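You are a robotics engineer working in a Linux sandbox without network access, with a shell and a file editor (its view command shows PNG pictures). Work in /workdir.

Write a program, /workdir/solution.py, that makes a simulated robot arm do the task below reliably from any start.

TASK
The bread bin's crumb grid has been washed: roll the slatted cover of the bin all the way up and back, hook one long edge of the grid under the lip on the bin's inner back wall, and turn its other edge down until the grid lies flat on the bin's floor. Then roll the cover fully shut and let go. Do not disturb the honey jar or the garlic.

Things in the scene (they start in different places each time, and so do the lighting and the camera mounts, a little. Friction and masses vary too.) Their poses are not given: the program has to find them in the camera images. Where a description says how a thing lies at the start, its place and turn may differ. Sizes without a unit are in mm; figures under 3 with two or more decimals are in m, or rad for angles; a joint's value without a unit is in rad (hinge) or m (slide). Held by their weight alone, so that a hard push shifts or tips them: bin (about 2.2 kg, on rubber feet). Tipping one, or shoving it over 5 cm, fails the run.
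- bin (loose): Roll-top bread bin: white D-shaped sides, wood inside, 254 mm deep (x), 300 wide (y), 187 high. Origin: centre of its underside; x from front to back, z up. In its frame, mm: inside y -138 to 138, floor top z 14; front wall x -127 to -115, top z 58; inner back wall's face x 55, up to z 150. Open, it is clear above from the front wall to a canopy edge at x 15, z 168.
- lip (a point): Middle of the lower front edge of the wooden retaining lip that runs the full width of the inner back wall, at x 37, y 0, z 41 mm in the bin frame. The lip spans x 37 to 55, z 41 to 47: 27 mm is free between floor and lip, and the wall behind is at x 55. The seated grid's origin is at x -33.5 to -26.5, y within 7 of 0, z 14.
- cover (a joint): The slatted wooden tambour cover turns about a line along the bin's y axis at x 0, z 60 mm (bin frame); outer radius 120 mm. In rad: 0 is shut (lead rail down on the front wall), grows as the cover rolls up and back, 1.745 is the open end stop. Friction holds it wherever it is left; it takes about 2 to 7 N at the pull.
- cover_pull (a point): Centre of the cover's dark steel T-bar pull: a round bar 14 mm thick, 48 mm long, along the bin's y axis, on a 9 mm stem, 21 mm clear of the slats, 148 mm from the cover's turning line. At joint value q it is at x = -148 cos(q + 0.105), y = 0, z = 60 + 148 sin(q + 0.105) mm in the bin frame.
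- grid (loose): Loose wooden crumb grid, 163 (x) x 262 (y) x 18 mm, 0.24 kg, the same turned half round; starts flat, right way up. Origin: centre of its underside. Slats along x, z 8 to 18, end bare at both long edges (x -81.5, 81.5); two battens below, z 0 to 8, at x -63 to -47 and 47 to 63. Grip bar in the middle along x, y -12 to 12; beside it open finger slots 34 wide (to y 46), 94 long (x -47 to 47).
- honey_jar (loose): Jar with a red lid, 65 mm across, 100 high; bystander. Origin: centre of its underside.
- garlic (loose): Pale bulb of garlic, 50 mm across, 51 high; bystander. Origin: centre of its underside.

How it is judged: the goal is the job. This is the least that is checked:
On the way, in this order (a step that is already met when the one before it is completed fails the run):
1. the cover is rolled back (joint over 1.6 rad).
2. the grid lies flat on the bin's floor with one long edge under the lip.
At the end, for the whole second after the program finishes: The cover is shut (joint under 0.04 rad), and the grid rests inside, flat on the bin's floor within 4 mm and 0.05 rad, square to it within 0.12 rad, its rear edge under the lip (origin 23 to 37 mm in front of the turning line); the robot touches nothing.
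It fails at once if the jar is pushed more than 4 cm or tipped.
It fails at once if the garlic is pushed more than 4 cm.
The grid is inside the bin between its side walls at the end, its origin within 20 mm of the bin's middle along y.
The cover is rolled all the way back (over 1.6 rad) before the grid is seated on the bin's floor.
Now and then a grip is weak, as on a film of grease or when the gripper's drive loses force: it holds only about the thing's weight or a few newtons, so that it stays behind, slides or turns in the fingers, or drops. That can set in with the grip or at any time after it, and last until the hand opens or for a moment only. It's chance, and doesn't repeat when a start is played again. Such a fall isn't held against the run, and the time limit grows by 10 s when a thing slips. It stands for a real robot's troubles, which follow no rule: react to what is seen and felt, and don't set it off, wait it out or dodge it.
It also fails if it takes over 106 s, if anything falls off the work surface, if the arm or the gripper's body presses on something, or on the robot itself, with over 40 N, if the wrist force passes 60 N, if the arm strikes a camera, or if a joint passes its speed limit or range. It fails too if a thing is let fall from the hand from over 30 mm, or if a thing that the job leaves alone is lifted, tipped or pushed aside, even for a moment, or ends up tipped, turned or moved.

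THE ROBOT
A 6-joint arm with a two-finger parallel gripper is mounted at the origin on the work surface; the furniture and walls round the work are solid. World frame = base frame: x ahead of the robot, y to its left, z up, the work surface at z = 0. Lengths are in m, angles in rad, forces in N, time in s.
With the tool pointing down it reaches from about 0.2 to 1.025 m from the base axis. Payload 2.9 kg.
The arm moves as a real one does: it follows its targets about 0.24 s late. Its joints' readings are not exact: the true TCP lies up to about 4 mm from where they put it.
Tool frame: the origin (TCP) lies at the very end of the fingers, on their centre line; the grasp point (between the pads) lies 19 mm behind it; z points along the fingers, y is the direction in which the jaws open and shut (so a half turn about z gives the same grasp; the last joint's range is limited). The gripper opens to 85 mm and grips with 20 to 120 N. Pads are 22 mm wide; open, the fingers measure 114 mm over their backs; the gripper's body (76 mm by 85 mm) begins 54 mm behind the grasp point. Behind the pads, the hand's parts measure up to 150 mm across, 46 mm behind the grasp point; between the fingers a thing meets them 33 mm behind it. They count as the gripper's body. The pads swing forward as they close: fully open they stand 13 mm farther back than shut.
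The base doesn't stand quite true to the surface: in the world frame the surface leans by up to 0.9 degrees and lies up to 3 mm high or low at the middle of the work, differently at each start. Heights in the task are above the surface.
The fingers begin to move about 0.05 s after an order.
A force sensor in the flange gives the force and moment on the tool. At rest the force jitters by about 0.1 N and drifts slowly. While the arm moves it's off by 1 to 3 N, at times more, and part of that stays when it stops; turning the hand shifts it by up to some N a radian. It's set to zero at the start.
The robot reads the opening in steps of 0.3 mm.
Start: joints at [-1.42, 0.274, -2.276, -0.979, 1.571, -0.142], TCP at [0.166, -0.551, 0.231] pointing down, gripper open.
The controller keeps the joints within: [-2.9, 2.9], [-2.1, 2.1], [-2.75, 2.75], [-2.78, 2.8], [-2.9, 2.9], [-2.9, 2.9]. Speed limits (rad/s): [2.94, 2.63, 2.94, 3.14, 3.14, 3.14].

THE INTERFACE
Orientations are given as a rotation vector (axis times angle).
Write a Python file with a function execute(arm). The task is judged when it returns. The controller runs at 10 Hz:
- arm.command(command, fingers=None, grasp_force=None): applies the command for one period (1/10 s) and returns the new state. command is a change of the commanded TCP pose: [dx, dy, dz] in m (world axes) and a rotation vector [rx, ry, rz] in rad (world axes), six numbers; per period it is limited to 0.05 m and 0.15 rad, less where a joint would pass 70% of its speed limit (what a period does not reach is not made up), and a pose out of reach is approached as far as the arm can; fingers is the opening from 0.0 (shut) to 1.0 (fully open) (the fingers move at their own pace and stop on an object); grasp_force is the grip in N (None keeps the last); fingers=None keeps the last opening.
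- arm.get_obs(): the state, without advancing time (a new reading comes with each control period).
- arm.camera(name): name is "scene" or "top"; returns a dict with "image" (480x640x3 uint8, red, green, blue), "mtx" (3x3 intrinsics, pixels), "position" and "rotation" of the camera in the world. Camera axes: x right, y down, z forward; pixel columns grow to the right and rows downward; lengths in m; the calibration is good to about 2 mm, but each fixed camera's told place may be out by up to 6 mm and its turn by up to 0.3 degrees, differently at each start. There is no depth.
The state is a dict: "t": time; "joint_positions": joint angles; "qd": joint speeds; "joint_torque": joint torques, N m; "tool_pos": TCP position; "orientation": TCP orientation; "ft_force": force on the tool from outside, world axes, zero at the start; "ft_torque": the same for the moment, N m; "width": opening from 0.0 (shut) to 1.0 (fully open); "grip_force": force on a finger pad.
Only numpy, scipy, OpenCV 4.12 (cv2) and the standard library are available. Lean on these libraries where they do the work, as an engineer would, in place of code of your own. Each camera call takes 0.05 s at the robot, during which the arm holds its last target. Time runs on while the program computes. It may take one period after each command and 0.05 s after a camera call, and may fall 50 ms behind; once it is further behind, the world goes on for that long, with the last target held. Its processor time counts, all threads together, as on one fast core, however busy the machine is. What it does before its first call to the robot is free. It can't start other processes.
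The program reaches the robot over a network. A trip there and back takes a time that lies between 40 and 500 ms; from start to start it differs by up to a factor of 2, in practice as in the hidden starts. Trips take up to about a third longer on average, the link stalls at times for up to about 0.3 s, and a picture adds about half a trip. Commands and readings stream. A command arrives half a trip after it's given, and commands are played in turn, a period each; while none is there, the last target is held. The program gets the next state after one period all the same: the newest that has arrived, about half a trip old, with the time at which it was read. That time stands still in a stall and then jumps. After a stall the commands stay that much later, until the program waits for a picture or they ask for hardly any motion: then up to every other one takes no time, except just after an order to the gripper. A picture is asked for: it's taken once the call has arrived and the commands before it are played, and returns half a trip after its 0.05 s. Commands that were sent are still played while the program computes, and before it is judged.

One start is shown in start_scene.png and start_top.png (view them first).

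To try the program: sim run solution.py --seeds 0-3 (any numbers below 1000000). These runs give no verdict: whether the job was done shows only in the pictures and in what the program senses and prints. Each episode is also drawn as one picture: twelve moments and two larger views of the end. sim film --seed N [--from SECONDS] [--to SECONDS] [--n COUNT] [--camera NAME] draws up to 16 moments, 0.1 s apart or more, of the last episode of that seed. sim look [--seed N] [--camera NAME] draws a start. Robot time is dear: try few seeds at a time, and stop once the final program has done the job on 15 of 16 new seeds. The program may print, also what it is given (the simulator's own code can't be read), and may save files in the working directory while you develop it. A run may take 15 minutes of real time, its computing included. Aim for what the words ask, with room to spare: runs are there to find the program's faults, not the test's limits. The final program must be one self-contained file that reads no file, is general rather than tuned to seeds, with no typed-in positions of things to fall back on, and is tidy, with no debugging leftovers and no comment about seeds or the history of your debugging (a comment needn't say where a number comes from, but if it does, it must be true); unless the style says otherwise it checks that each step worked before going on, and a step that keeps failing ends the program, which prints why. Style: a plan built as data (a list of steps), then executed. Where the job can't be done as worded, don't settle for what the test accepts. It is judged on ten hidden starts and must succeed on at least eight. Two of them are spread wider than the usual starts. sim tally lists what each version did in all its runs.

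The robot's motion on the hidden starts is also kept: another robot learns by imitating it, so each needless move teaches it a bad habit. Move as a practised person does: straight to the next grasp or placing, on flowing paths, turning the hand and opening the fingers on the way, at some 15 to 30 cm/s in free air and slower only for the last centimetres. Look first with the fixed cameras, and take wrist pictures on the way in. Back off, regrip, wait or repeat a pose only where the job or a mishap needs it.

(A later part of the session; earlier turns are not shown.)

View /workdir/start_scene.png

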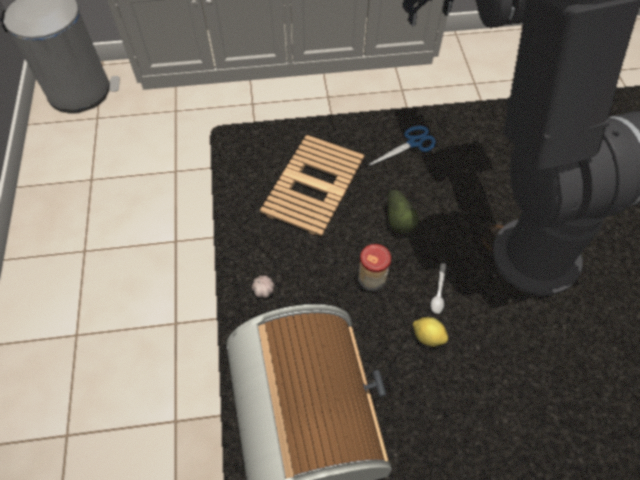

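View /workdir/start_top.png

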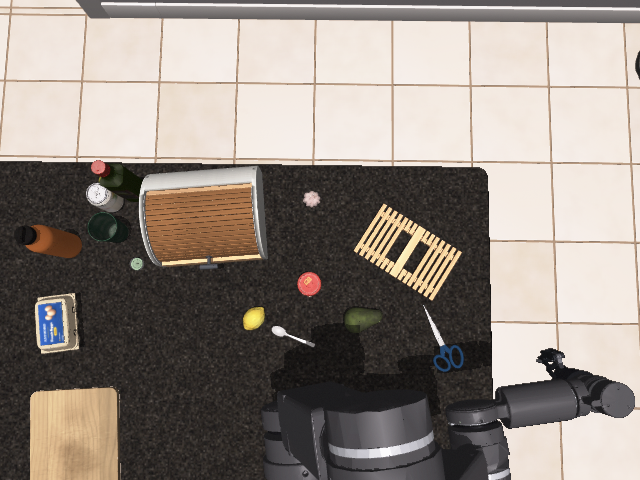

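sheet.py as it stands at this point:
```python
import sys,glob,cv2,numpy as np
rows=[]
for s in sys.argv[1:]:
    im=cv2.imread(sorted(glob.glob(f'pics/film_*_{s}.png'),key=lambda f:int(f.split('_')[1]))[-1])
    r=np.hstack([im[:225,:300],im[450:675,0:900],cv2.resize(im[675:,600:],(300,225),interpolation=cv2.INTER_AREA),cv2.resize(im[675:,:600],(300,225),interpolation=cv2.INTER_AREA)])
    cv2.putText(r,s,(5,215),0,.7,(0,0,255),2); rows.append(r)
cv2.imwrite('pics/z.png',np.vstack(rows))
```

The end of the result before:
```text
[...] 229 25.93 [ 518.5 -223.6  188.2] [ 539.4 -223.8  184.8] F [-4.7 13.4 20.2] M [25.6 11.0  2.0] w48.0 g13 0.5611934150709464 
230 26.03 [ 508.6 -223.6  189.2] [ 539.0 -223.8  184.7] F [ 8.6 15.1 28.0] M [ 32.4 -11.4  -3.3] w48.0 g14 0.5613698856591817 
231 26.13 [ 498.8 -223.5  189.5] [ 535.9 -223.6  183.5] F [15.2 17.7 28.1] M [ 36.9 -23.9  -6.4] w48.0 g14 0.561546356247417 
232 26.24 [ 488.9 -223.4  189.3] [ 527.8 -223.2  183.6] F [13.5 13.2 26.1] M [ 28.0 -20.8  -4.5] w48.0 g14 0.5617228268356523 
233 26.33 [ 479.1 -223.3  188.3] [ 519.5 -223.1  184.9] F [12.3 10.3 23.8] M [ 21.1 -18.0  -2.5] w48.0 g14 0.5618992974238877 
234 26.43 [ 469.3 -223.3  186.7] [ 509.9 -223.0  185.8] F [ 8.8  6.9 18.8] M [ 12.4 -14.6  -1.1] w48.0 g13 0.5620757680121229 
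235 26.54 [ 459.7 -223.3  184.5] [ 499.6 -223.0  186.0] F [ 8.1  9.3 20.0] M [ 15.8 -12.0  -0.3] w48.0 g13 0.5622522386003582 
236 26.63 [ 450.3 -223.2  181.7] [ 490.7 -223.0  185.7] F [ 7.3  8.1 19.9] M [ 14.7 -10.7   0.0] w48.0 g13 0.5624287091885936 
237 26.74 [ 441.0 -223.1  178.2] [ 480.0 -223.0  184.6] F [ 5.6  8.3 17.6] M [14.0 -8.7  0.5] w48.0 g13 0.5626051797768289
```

```bash
cd /workdir; sed -i -e :a -e '/^\n*$/{$d;N;ba' -e '}' solution.py; awk 'length>120' solution.py; sed -n '/^PULL_OPENING/,/^ATTEMPTS/p;/^def pinch_pull/,/^def grid_grasp/p' solution.py; for r in 400-403 404-407; do sim run solution.py --seeds $r | grep -v 'drawn\|printed'; sim tally | tail -1; done
```

```text
PULL_OPENING, PULL_GRIP, PULL_LIGHT_GRIP = 70 * MM, 20, 9
PULL_DEPTH = 12 * MM                        # how far the TCP goes past the bar's centre
PULL_CREEP = 0.015                          # the pads gain this share of the way on the turning bar,
PULL_HEADROOM = 2 * MM                      # so they start this far behind its centre
PULL_DIP, PULL_PRESS = 1.0 * MM, 5          # bearing down over the top keeps the bin's feet gripping
SIDE_COMPLIANCE = 0.08 * MM                 # how far the hand is off the bar's middle, per newton
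YIELD_GAIN = 0.012 * MM                     # how far the hand yields per period and newton
GRID_OPENING, GRID_GRIP = 44 * MM, 22
GRID_LEAN = 0.25                            # the hand leans to the front, clear of the canopy
TRAVEL_Z, CARRY_Z = 0.24, 0.25              # TCP heights that clear the bin, empty and with the grid
WRIST_LINK_Z = 0.163                        # the wrist link's joint stays above this, clear of the jar
VIEWPOINT = frame([0.37, 0, 0.33]) @ DOWN   # an arm posture that hides little from the cameras
ATTEMPTS = 5
def pinch_pull(job, way, free):
    """Close lightly on the bar's ends; if one pad bears on it alone, move over to its middle."""
    robot = job.robot

    def side_load():
        return (robot.force - free) @ job.bin[:3, 1]

    robot.grip(PULL_GRIP, job.pinch)
    if abs(side_load()) > 20:
        job.side_error += SIDE_COMPLIANCE * side_load()
        robot.send(*job.pull_hands([job.cover], way))
        robot.hold(lambda: abs(side_load()) < 15, 6)
    if not job.has_pull():
        job.pinch = 0.0
        raise Mishap("the fingers missed the pull")
    job.pinch = job.pinch or robot.width + 0.15 * MM
    robot.ease_grip(PULL_LIGHT_GRIP, job.pinch)


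def roll_cover(job, near, beyond, speed):
    """Pinch the pull, roll the cover briskly to `near`, go on at `speed` until its stop is felt, let go.

    The pinch is light and the hand yields, so that the stiff arm neither wrenches nor lifts the bin.
    """
    robot = job.robot
    free, way = robot.force, np.sign(beyond - near)
    pinch_pull(job, way, free)
    angles = np.linspace(job.cover, near, 16)[1:] if way * (near - job.cover) > 0 else []
    *sweep, at_near, at_beyond = job.pull_hands([*angles, near, beyond], way)
    path = trajectory(robot.target, [Leg(hand, 0.1, 0.02) for hand in sweep] + [Leg(at_beyond, speed)])
    onward, sideways = (at_beyond - at_near)[:3, 3] / norm((at_beyond - at_near)[:3, 3]), job.bin[:3, 1]
    yielded, efforts = np.zeros(3), []
    for pose, _ in path + 4 * path[-1:]:
        load = robot.force - free
        yielded += YIELD_GAIN * ((load @ sideways) * sideways + min(load[2] - PULL_PRESS, 0) * Z)
        robot.send(shift(yielded) @ pose)
        if (robot.pose - at_near)[:3, 3] @ onward > -12 * MM:
            efforts.append(-robot.force @ onward)
        if not job.has_pull() or len(efforts) > 2 and efforts[-1] > np.median(efforts) + 6:
            break
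    slipped = not job.has_pull()
    robot.give_way()
    robot.release(PULL_OPENING)
    if slipped:
        job.pinch = 0.0
        raise Mishap("the pull slipped out of the fingers")
    job.pull_felt = apply(robot.target, -PULL_DEPTH * Z)


def reach_pull(job):
    hand, = job.pull_hands([job.cover], 1)
    approach(job.robot, raised(hand, 0.012), hand, PULL_OPENING)
    job.robot.arrive(4 * MM)


def roll_open(job):
    roll_cover(job, 1.70, 1.84, 0.016)
    job.cover = COVER_OPEN


def grid_grasp(grid):
seed 400: ran (30.47 s, 0.68 s of it while the program computed)
  peaks (forces smoothed over 0.04 s; joint_speed as a share of its limit): {'wrist_N': 24.09, 'joint_speed': 0.44}
    Done: the grid is seated and the cover is shut.
seed 401: ran (32.66 s, 0.68 s of it while the program computed)
  peaks (forces smoothed over 0.04 s; joint_speed as a share of its limit): {'wrist_N': 27.97, 'joint_speed': 0.46}
    Done: the grid is seated and the cover is shut.
seed 402: ran (31.47 s, 0.66 s of it while the program computed)
  peaks (forces smoothed over 0.04 s; joint_speed as a share of its limit): {'wrist_N': 22.13, 'joint_speed': 0.42}
    Done: the grid is seated and the cover is shut.
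seed 403: ran (31.36 s, 0.62 s of it while the program computed)
  peaks (forces smoothed over 0.04 s; joint_speed as a share of its limit): {'wrist_N': 33.6, 'joint_speed': 0.41}
    Done: the grid is seated and the cover is shut.
4 run
version 34, solution.py as it stands: 4 runs, on seeds 400-403; peak wrist force 34 N, highest fall 1 mm, largest shift of a thing to be left alone 0 mm
seed 404: ran (34.15 s, 0.69 s of it while the program computed)
  peaks (forces smoothed over 0.04 s; joint_speed as a share of its limit): {'wrist_N': 18.22, 'joint_speed': 0.41}
    Done: the grid is seated and the cover is shut.
seed 405: ran (31.55 s, 0.57 s of it while the program computed)
  peaks (forces smoothed over 0.04 s; joint_speed as a share of its limit): {'wrist_N': 26.74, 'joint_speed': 0.4}
    Done: the grid is seated and the cover is shut.
seed 406: ran (37.17 s, 0.7 s of it while the program computed)
  peaks (forces smoothed over 0.04 s; joint_speed as a share of its limit): {'wrist_N': 23.49, 'joint_speed': 0.39}
    14.9 s, carry the grid over the bin: the grid slipped out of the fingers
    Done: the grid is seated and the cover is shut.
seed 407: ran (31.98 s, 0.58 s of it while the program computed)
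  peaks (forces smoothed over 0.04 s; joint_speed as a share of its limit): {'wrist_N': 24.56, 'joint_speed': 0.44}
    Done: the grid is seated and the cover is shut.
4 run
version 34, solution.py as it stands: 8 runs, on seeds 400-407; peak wrist force 34 N, highest fall 1 mm, largest shift of a thing to be left alone 0 mm
```

```bash
cd /workdir; for r in 408-411 412-415; do sim run solution.py --seeds $r | grep -v 'drawn\|printed'; sim tally | tail -1; done; python3 sheet.py $(seq 400 407); cp pics/z.png pics/z1.png; python3 sheet.py $(seq 408 415)
```

View /workdir/pics/z1.png

View /workdir/pics/z.png

```text
seed 408: ran (30.97 s, 0.53 s of it while the program computed)
  peaks (forces smoothed over 0.04 s; joint_speed as a share of its limit): {'wrist_N': 27.55, 'joint_speed': 0.46}
    Done: the grid is seated and the cover is shut.
seed 409: ran (32.79 s, 0.66 s of it while the program computed)
  peaks (forces smoothed over 0.04 s; joint_speed as a share of its limit): {'wrist_N': 31.46, 'joint_speed': 0.44}
    Done: the grid is seated and the cover is shut.
seed 410: ran (42.16 s, 0.5 s of it while the program computed)
  peaks (forces smoothed over 0.04 s; joint_speed as a share of its limit): {'wrist_N': 29.55, 'joint_speed': 0.45}
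    14.5 s, carry the grid over the bin: the grid slipped out of the fingers
    19.6 s, carry the grid over the bin: the grid slipped out of the fingers
    Done: the grid is seated and the cover is shut.
seed 411: ran (32.69 s, 0.71 s of it while the program computed)
  peaks (forces smoothed over 0.04 s; joint_speed as a share of its limit): {'wrist_N': 28.38, 'joint_speed': 0.42}
    Done: the grid is seated and the cover is shut.
4 run
version 34, solution.py as it stands: 12 runs, on seeds 400-411; peak wrist force 34 N, highest fall 2 mm, largest shift of a thing to be left alone 0 mm
seed 412: ran (33.98 s, 0.64 s of it while the program computed)
  peaks (forces smoothed over 0.04 s; joint_speed as a share of its limit): {'wrist_N': 31.56, 'joint_speed': 0.45}
    Done: the grid is seated and the cover is shut.
seed 413: ran (32.95 s, 0.78 s of it while the program computed)
  peaks (forces smoothed over 0.04 s; joint_speed as a share of its limit): {'wrist_N': 32.16, 'joint_speed': 0.47}
    Done: the grid is seated and the cover is shut.
seed 414: ran (32.79 s, 0.6 s of it while the program computed)
  peaks (forces smoothed over 0.04 s; joint_speed as a share of its limit): {'wrist_N': 20.42, 'joint_speed': 0.41}
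    Done: the grid is seated and the cover is shut.
seed 415: ran (32.27 s, 0.57 s of it while the program computed)
  peaks (forces smoothed over 0.04 s; joint_speed as a share of its limit): {'wrist_N': 20.85, 'joint_speed': 0.44}
    Done: the grid is seated and the cover is shut.
4 run
version 34, solution.py as it stands: 16 runs, on seeds 400-415; peak wrist force 34 N, highest fall 3 mm, largest shift of a thing to be left alone 0 mm
```

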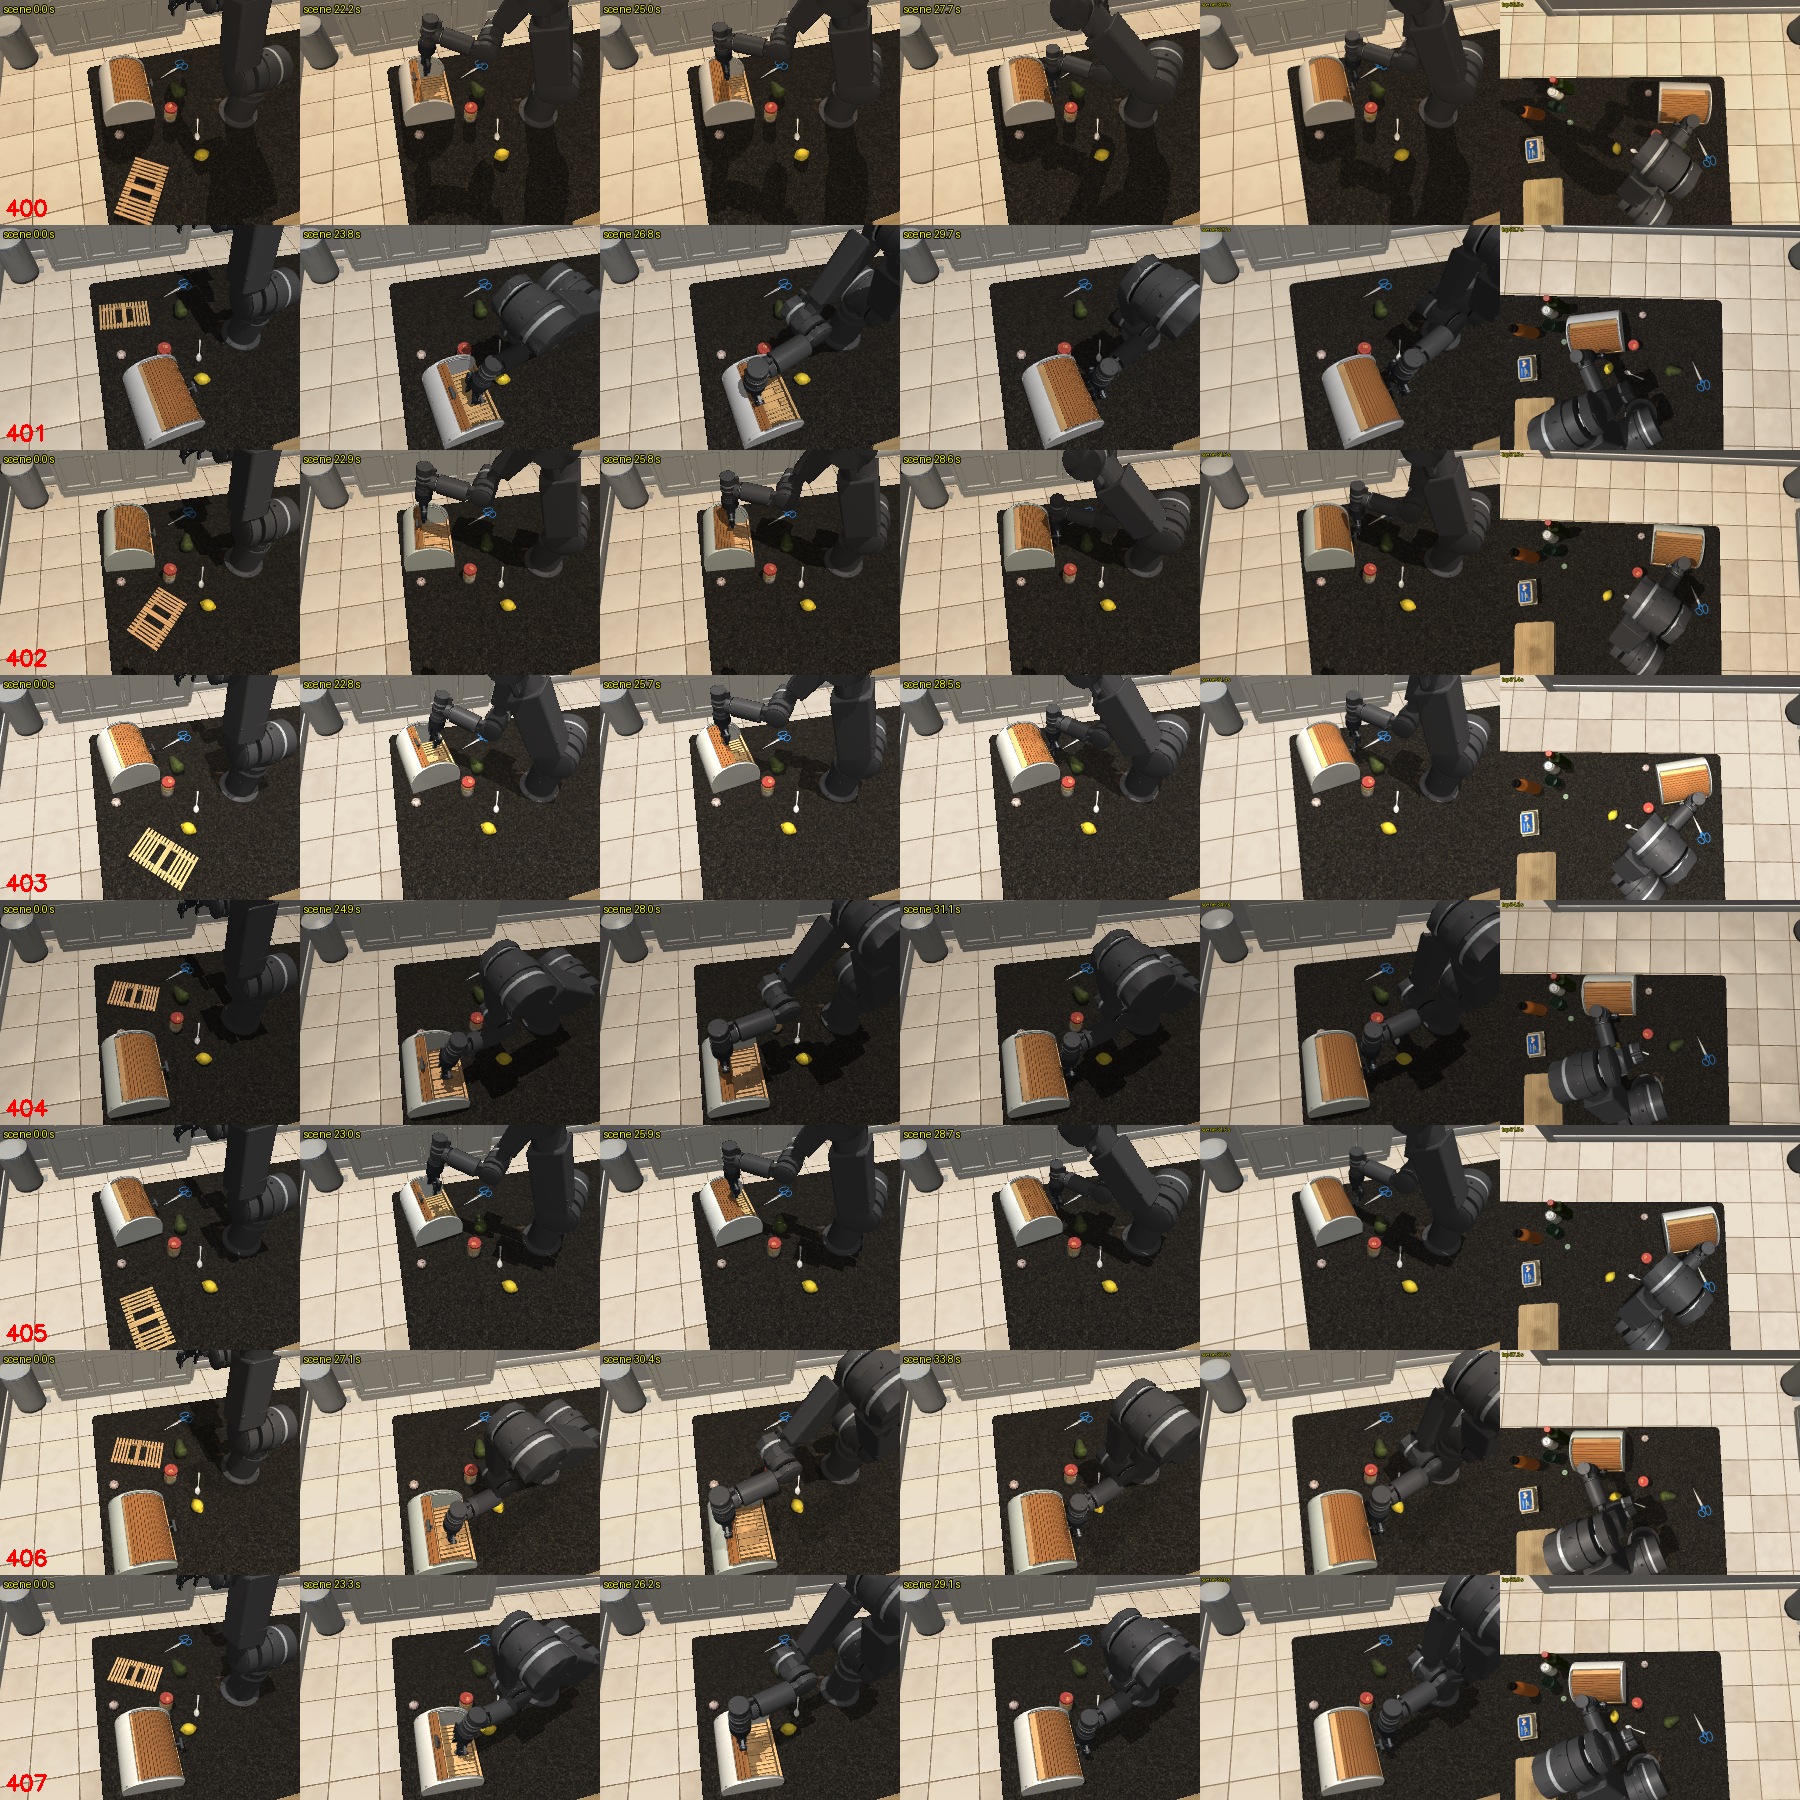

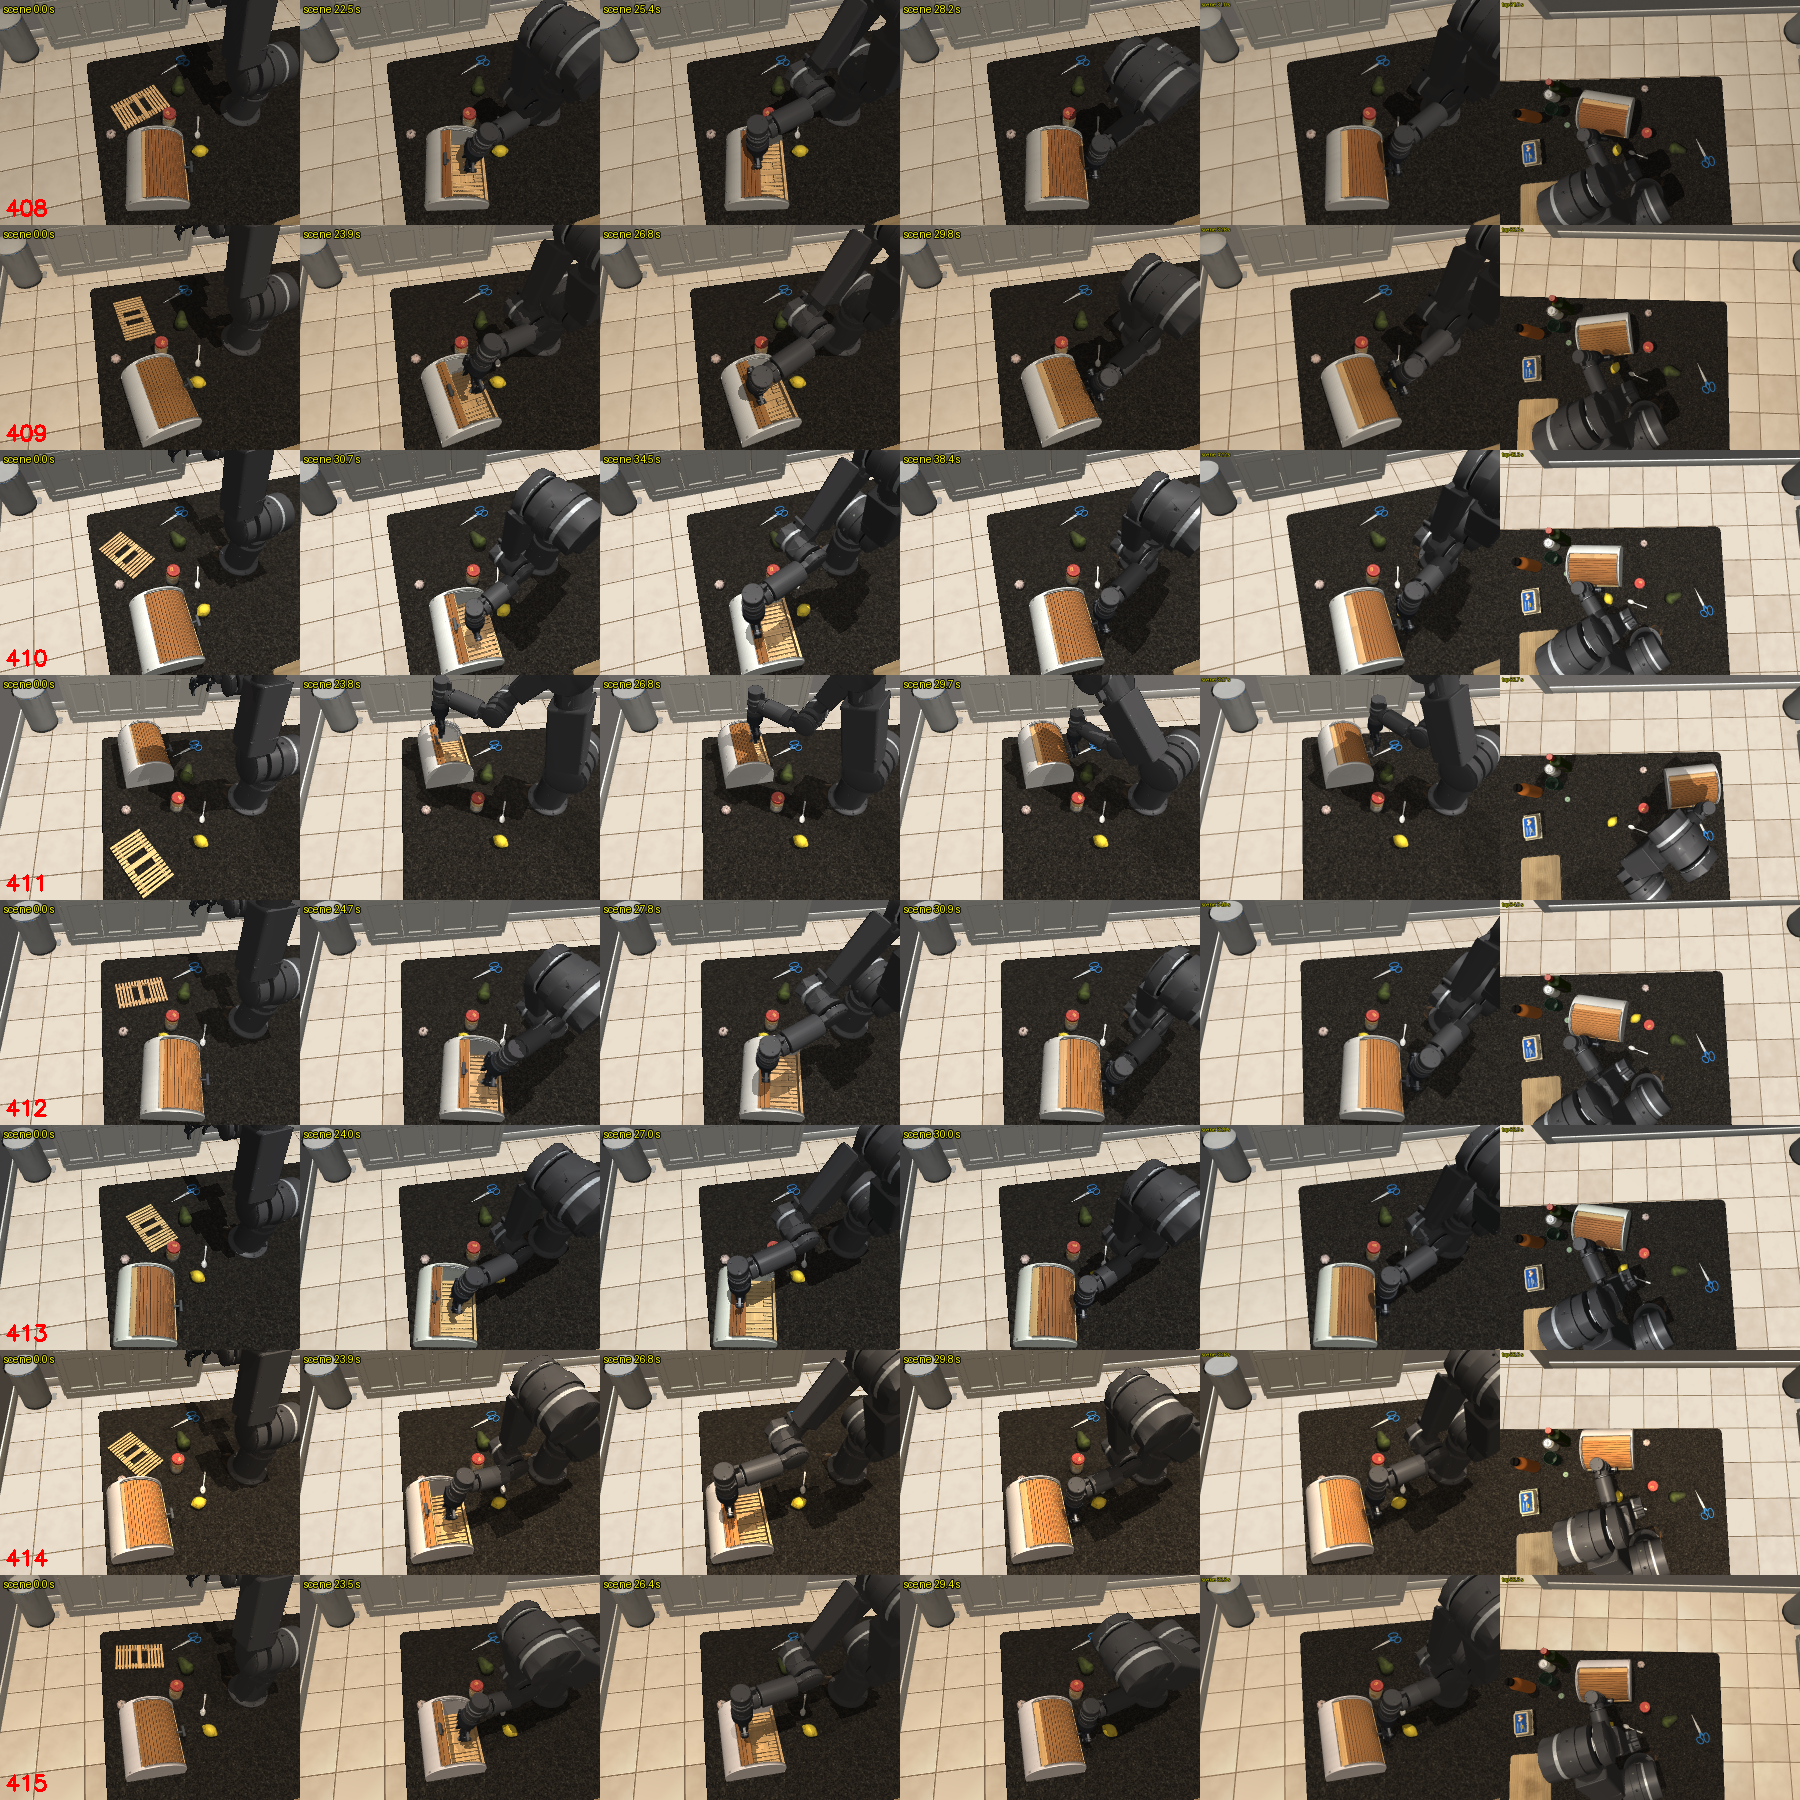

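```bash
cd /workdir; grep -n -i 'seed\|DEV\|open(\|pickle\|notes' solution.py; wc -l solution.py; python3 -c "import ast;ast.parse(open('solution.py').read())"; sed -n 1,14p solution.py; sim tally | tail -1
```

```text
802:def roll_open(job):
1039 solution.py
"""Open the bread bin, hook the crumb grid under its lip, lay it flat and shut the bin again.

Both fixed cameras are fitted to edge models of the bin and the grid. The job is the list PLAN at
the end of the file. Steps are checked by feel or by sight; after a mishap the scene is looked at
again and the steps still needed are redone. The jar and the garlic are avoided by height.
"""
from collections import Counter, deque, namedtuple

import cv2
import numpy as np
from numpy.linalg import inv, norm
from scipy.optimize import least_squares
from scipy.spatial.transform import Rotation

version 34, solution.py as it stands: 16 runs, on seeds 400-415; peak wrist force 34 N, highest fall 3 mm, largest shift of a thing to be left alone 0 mm
```

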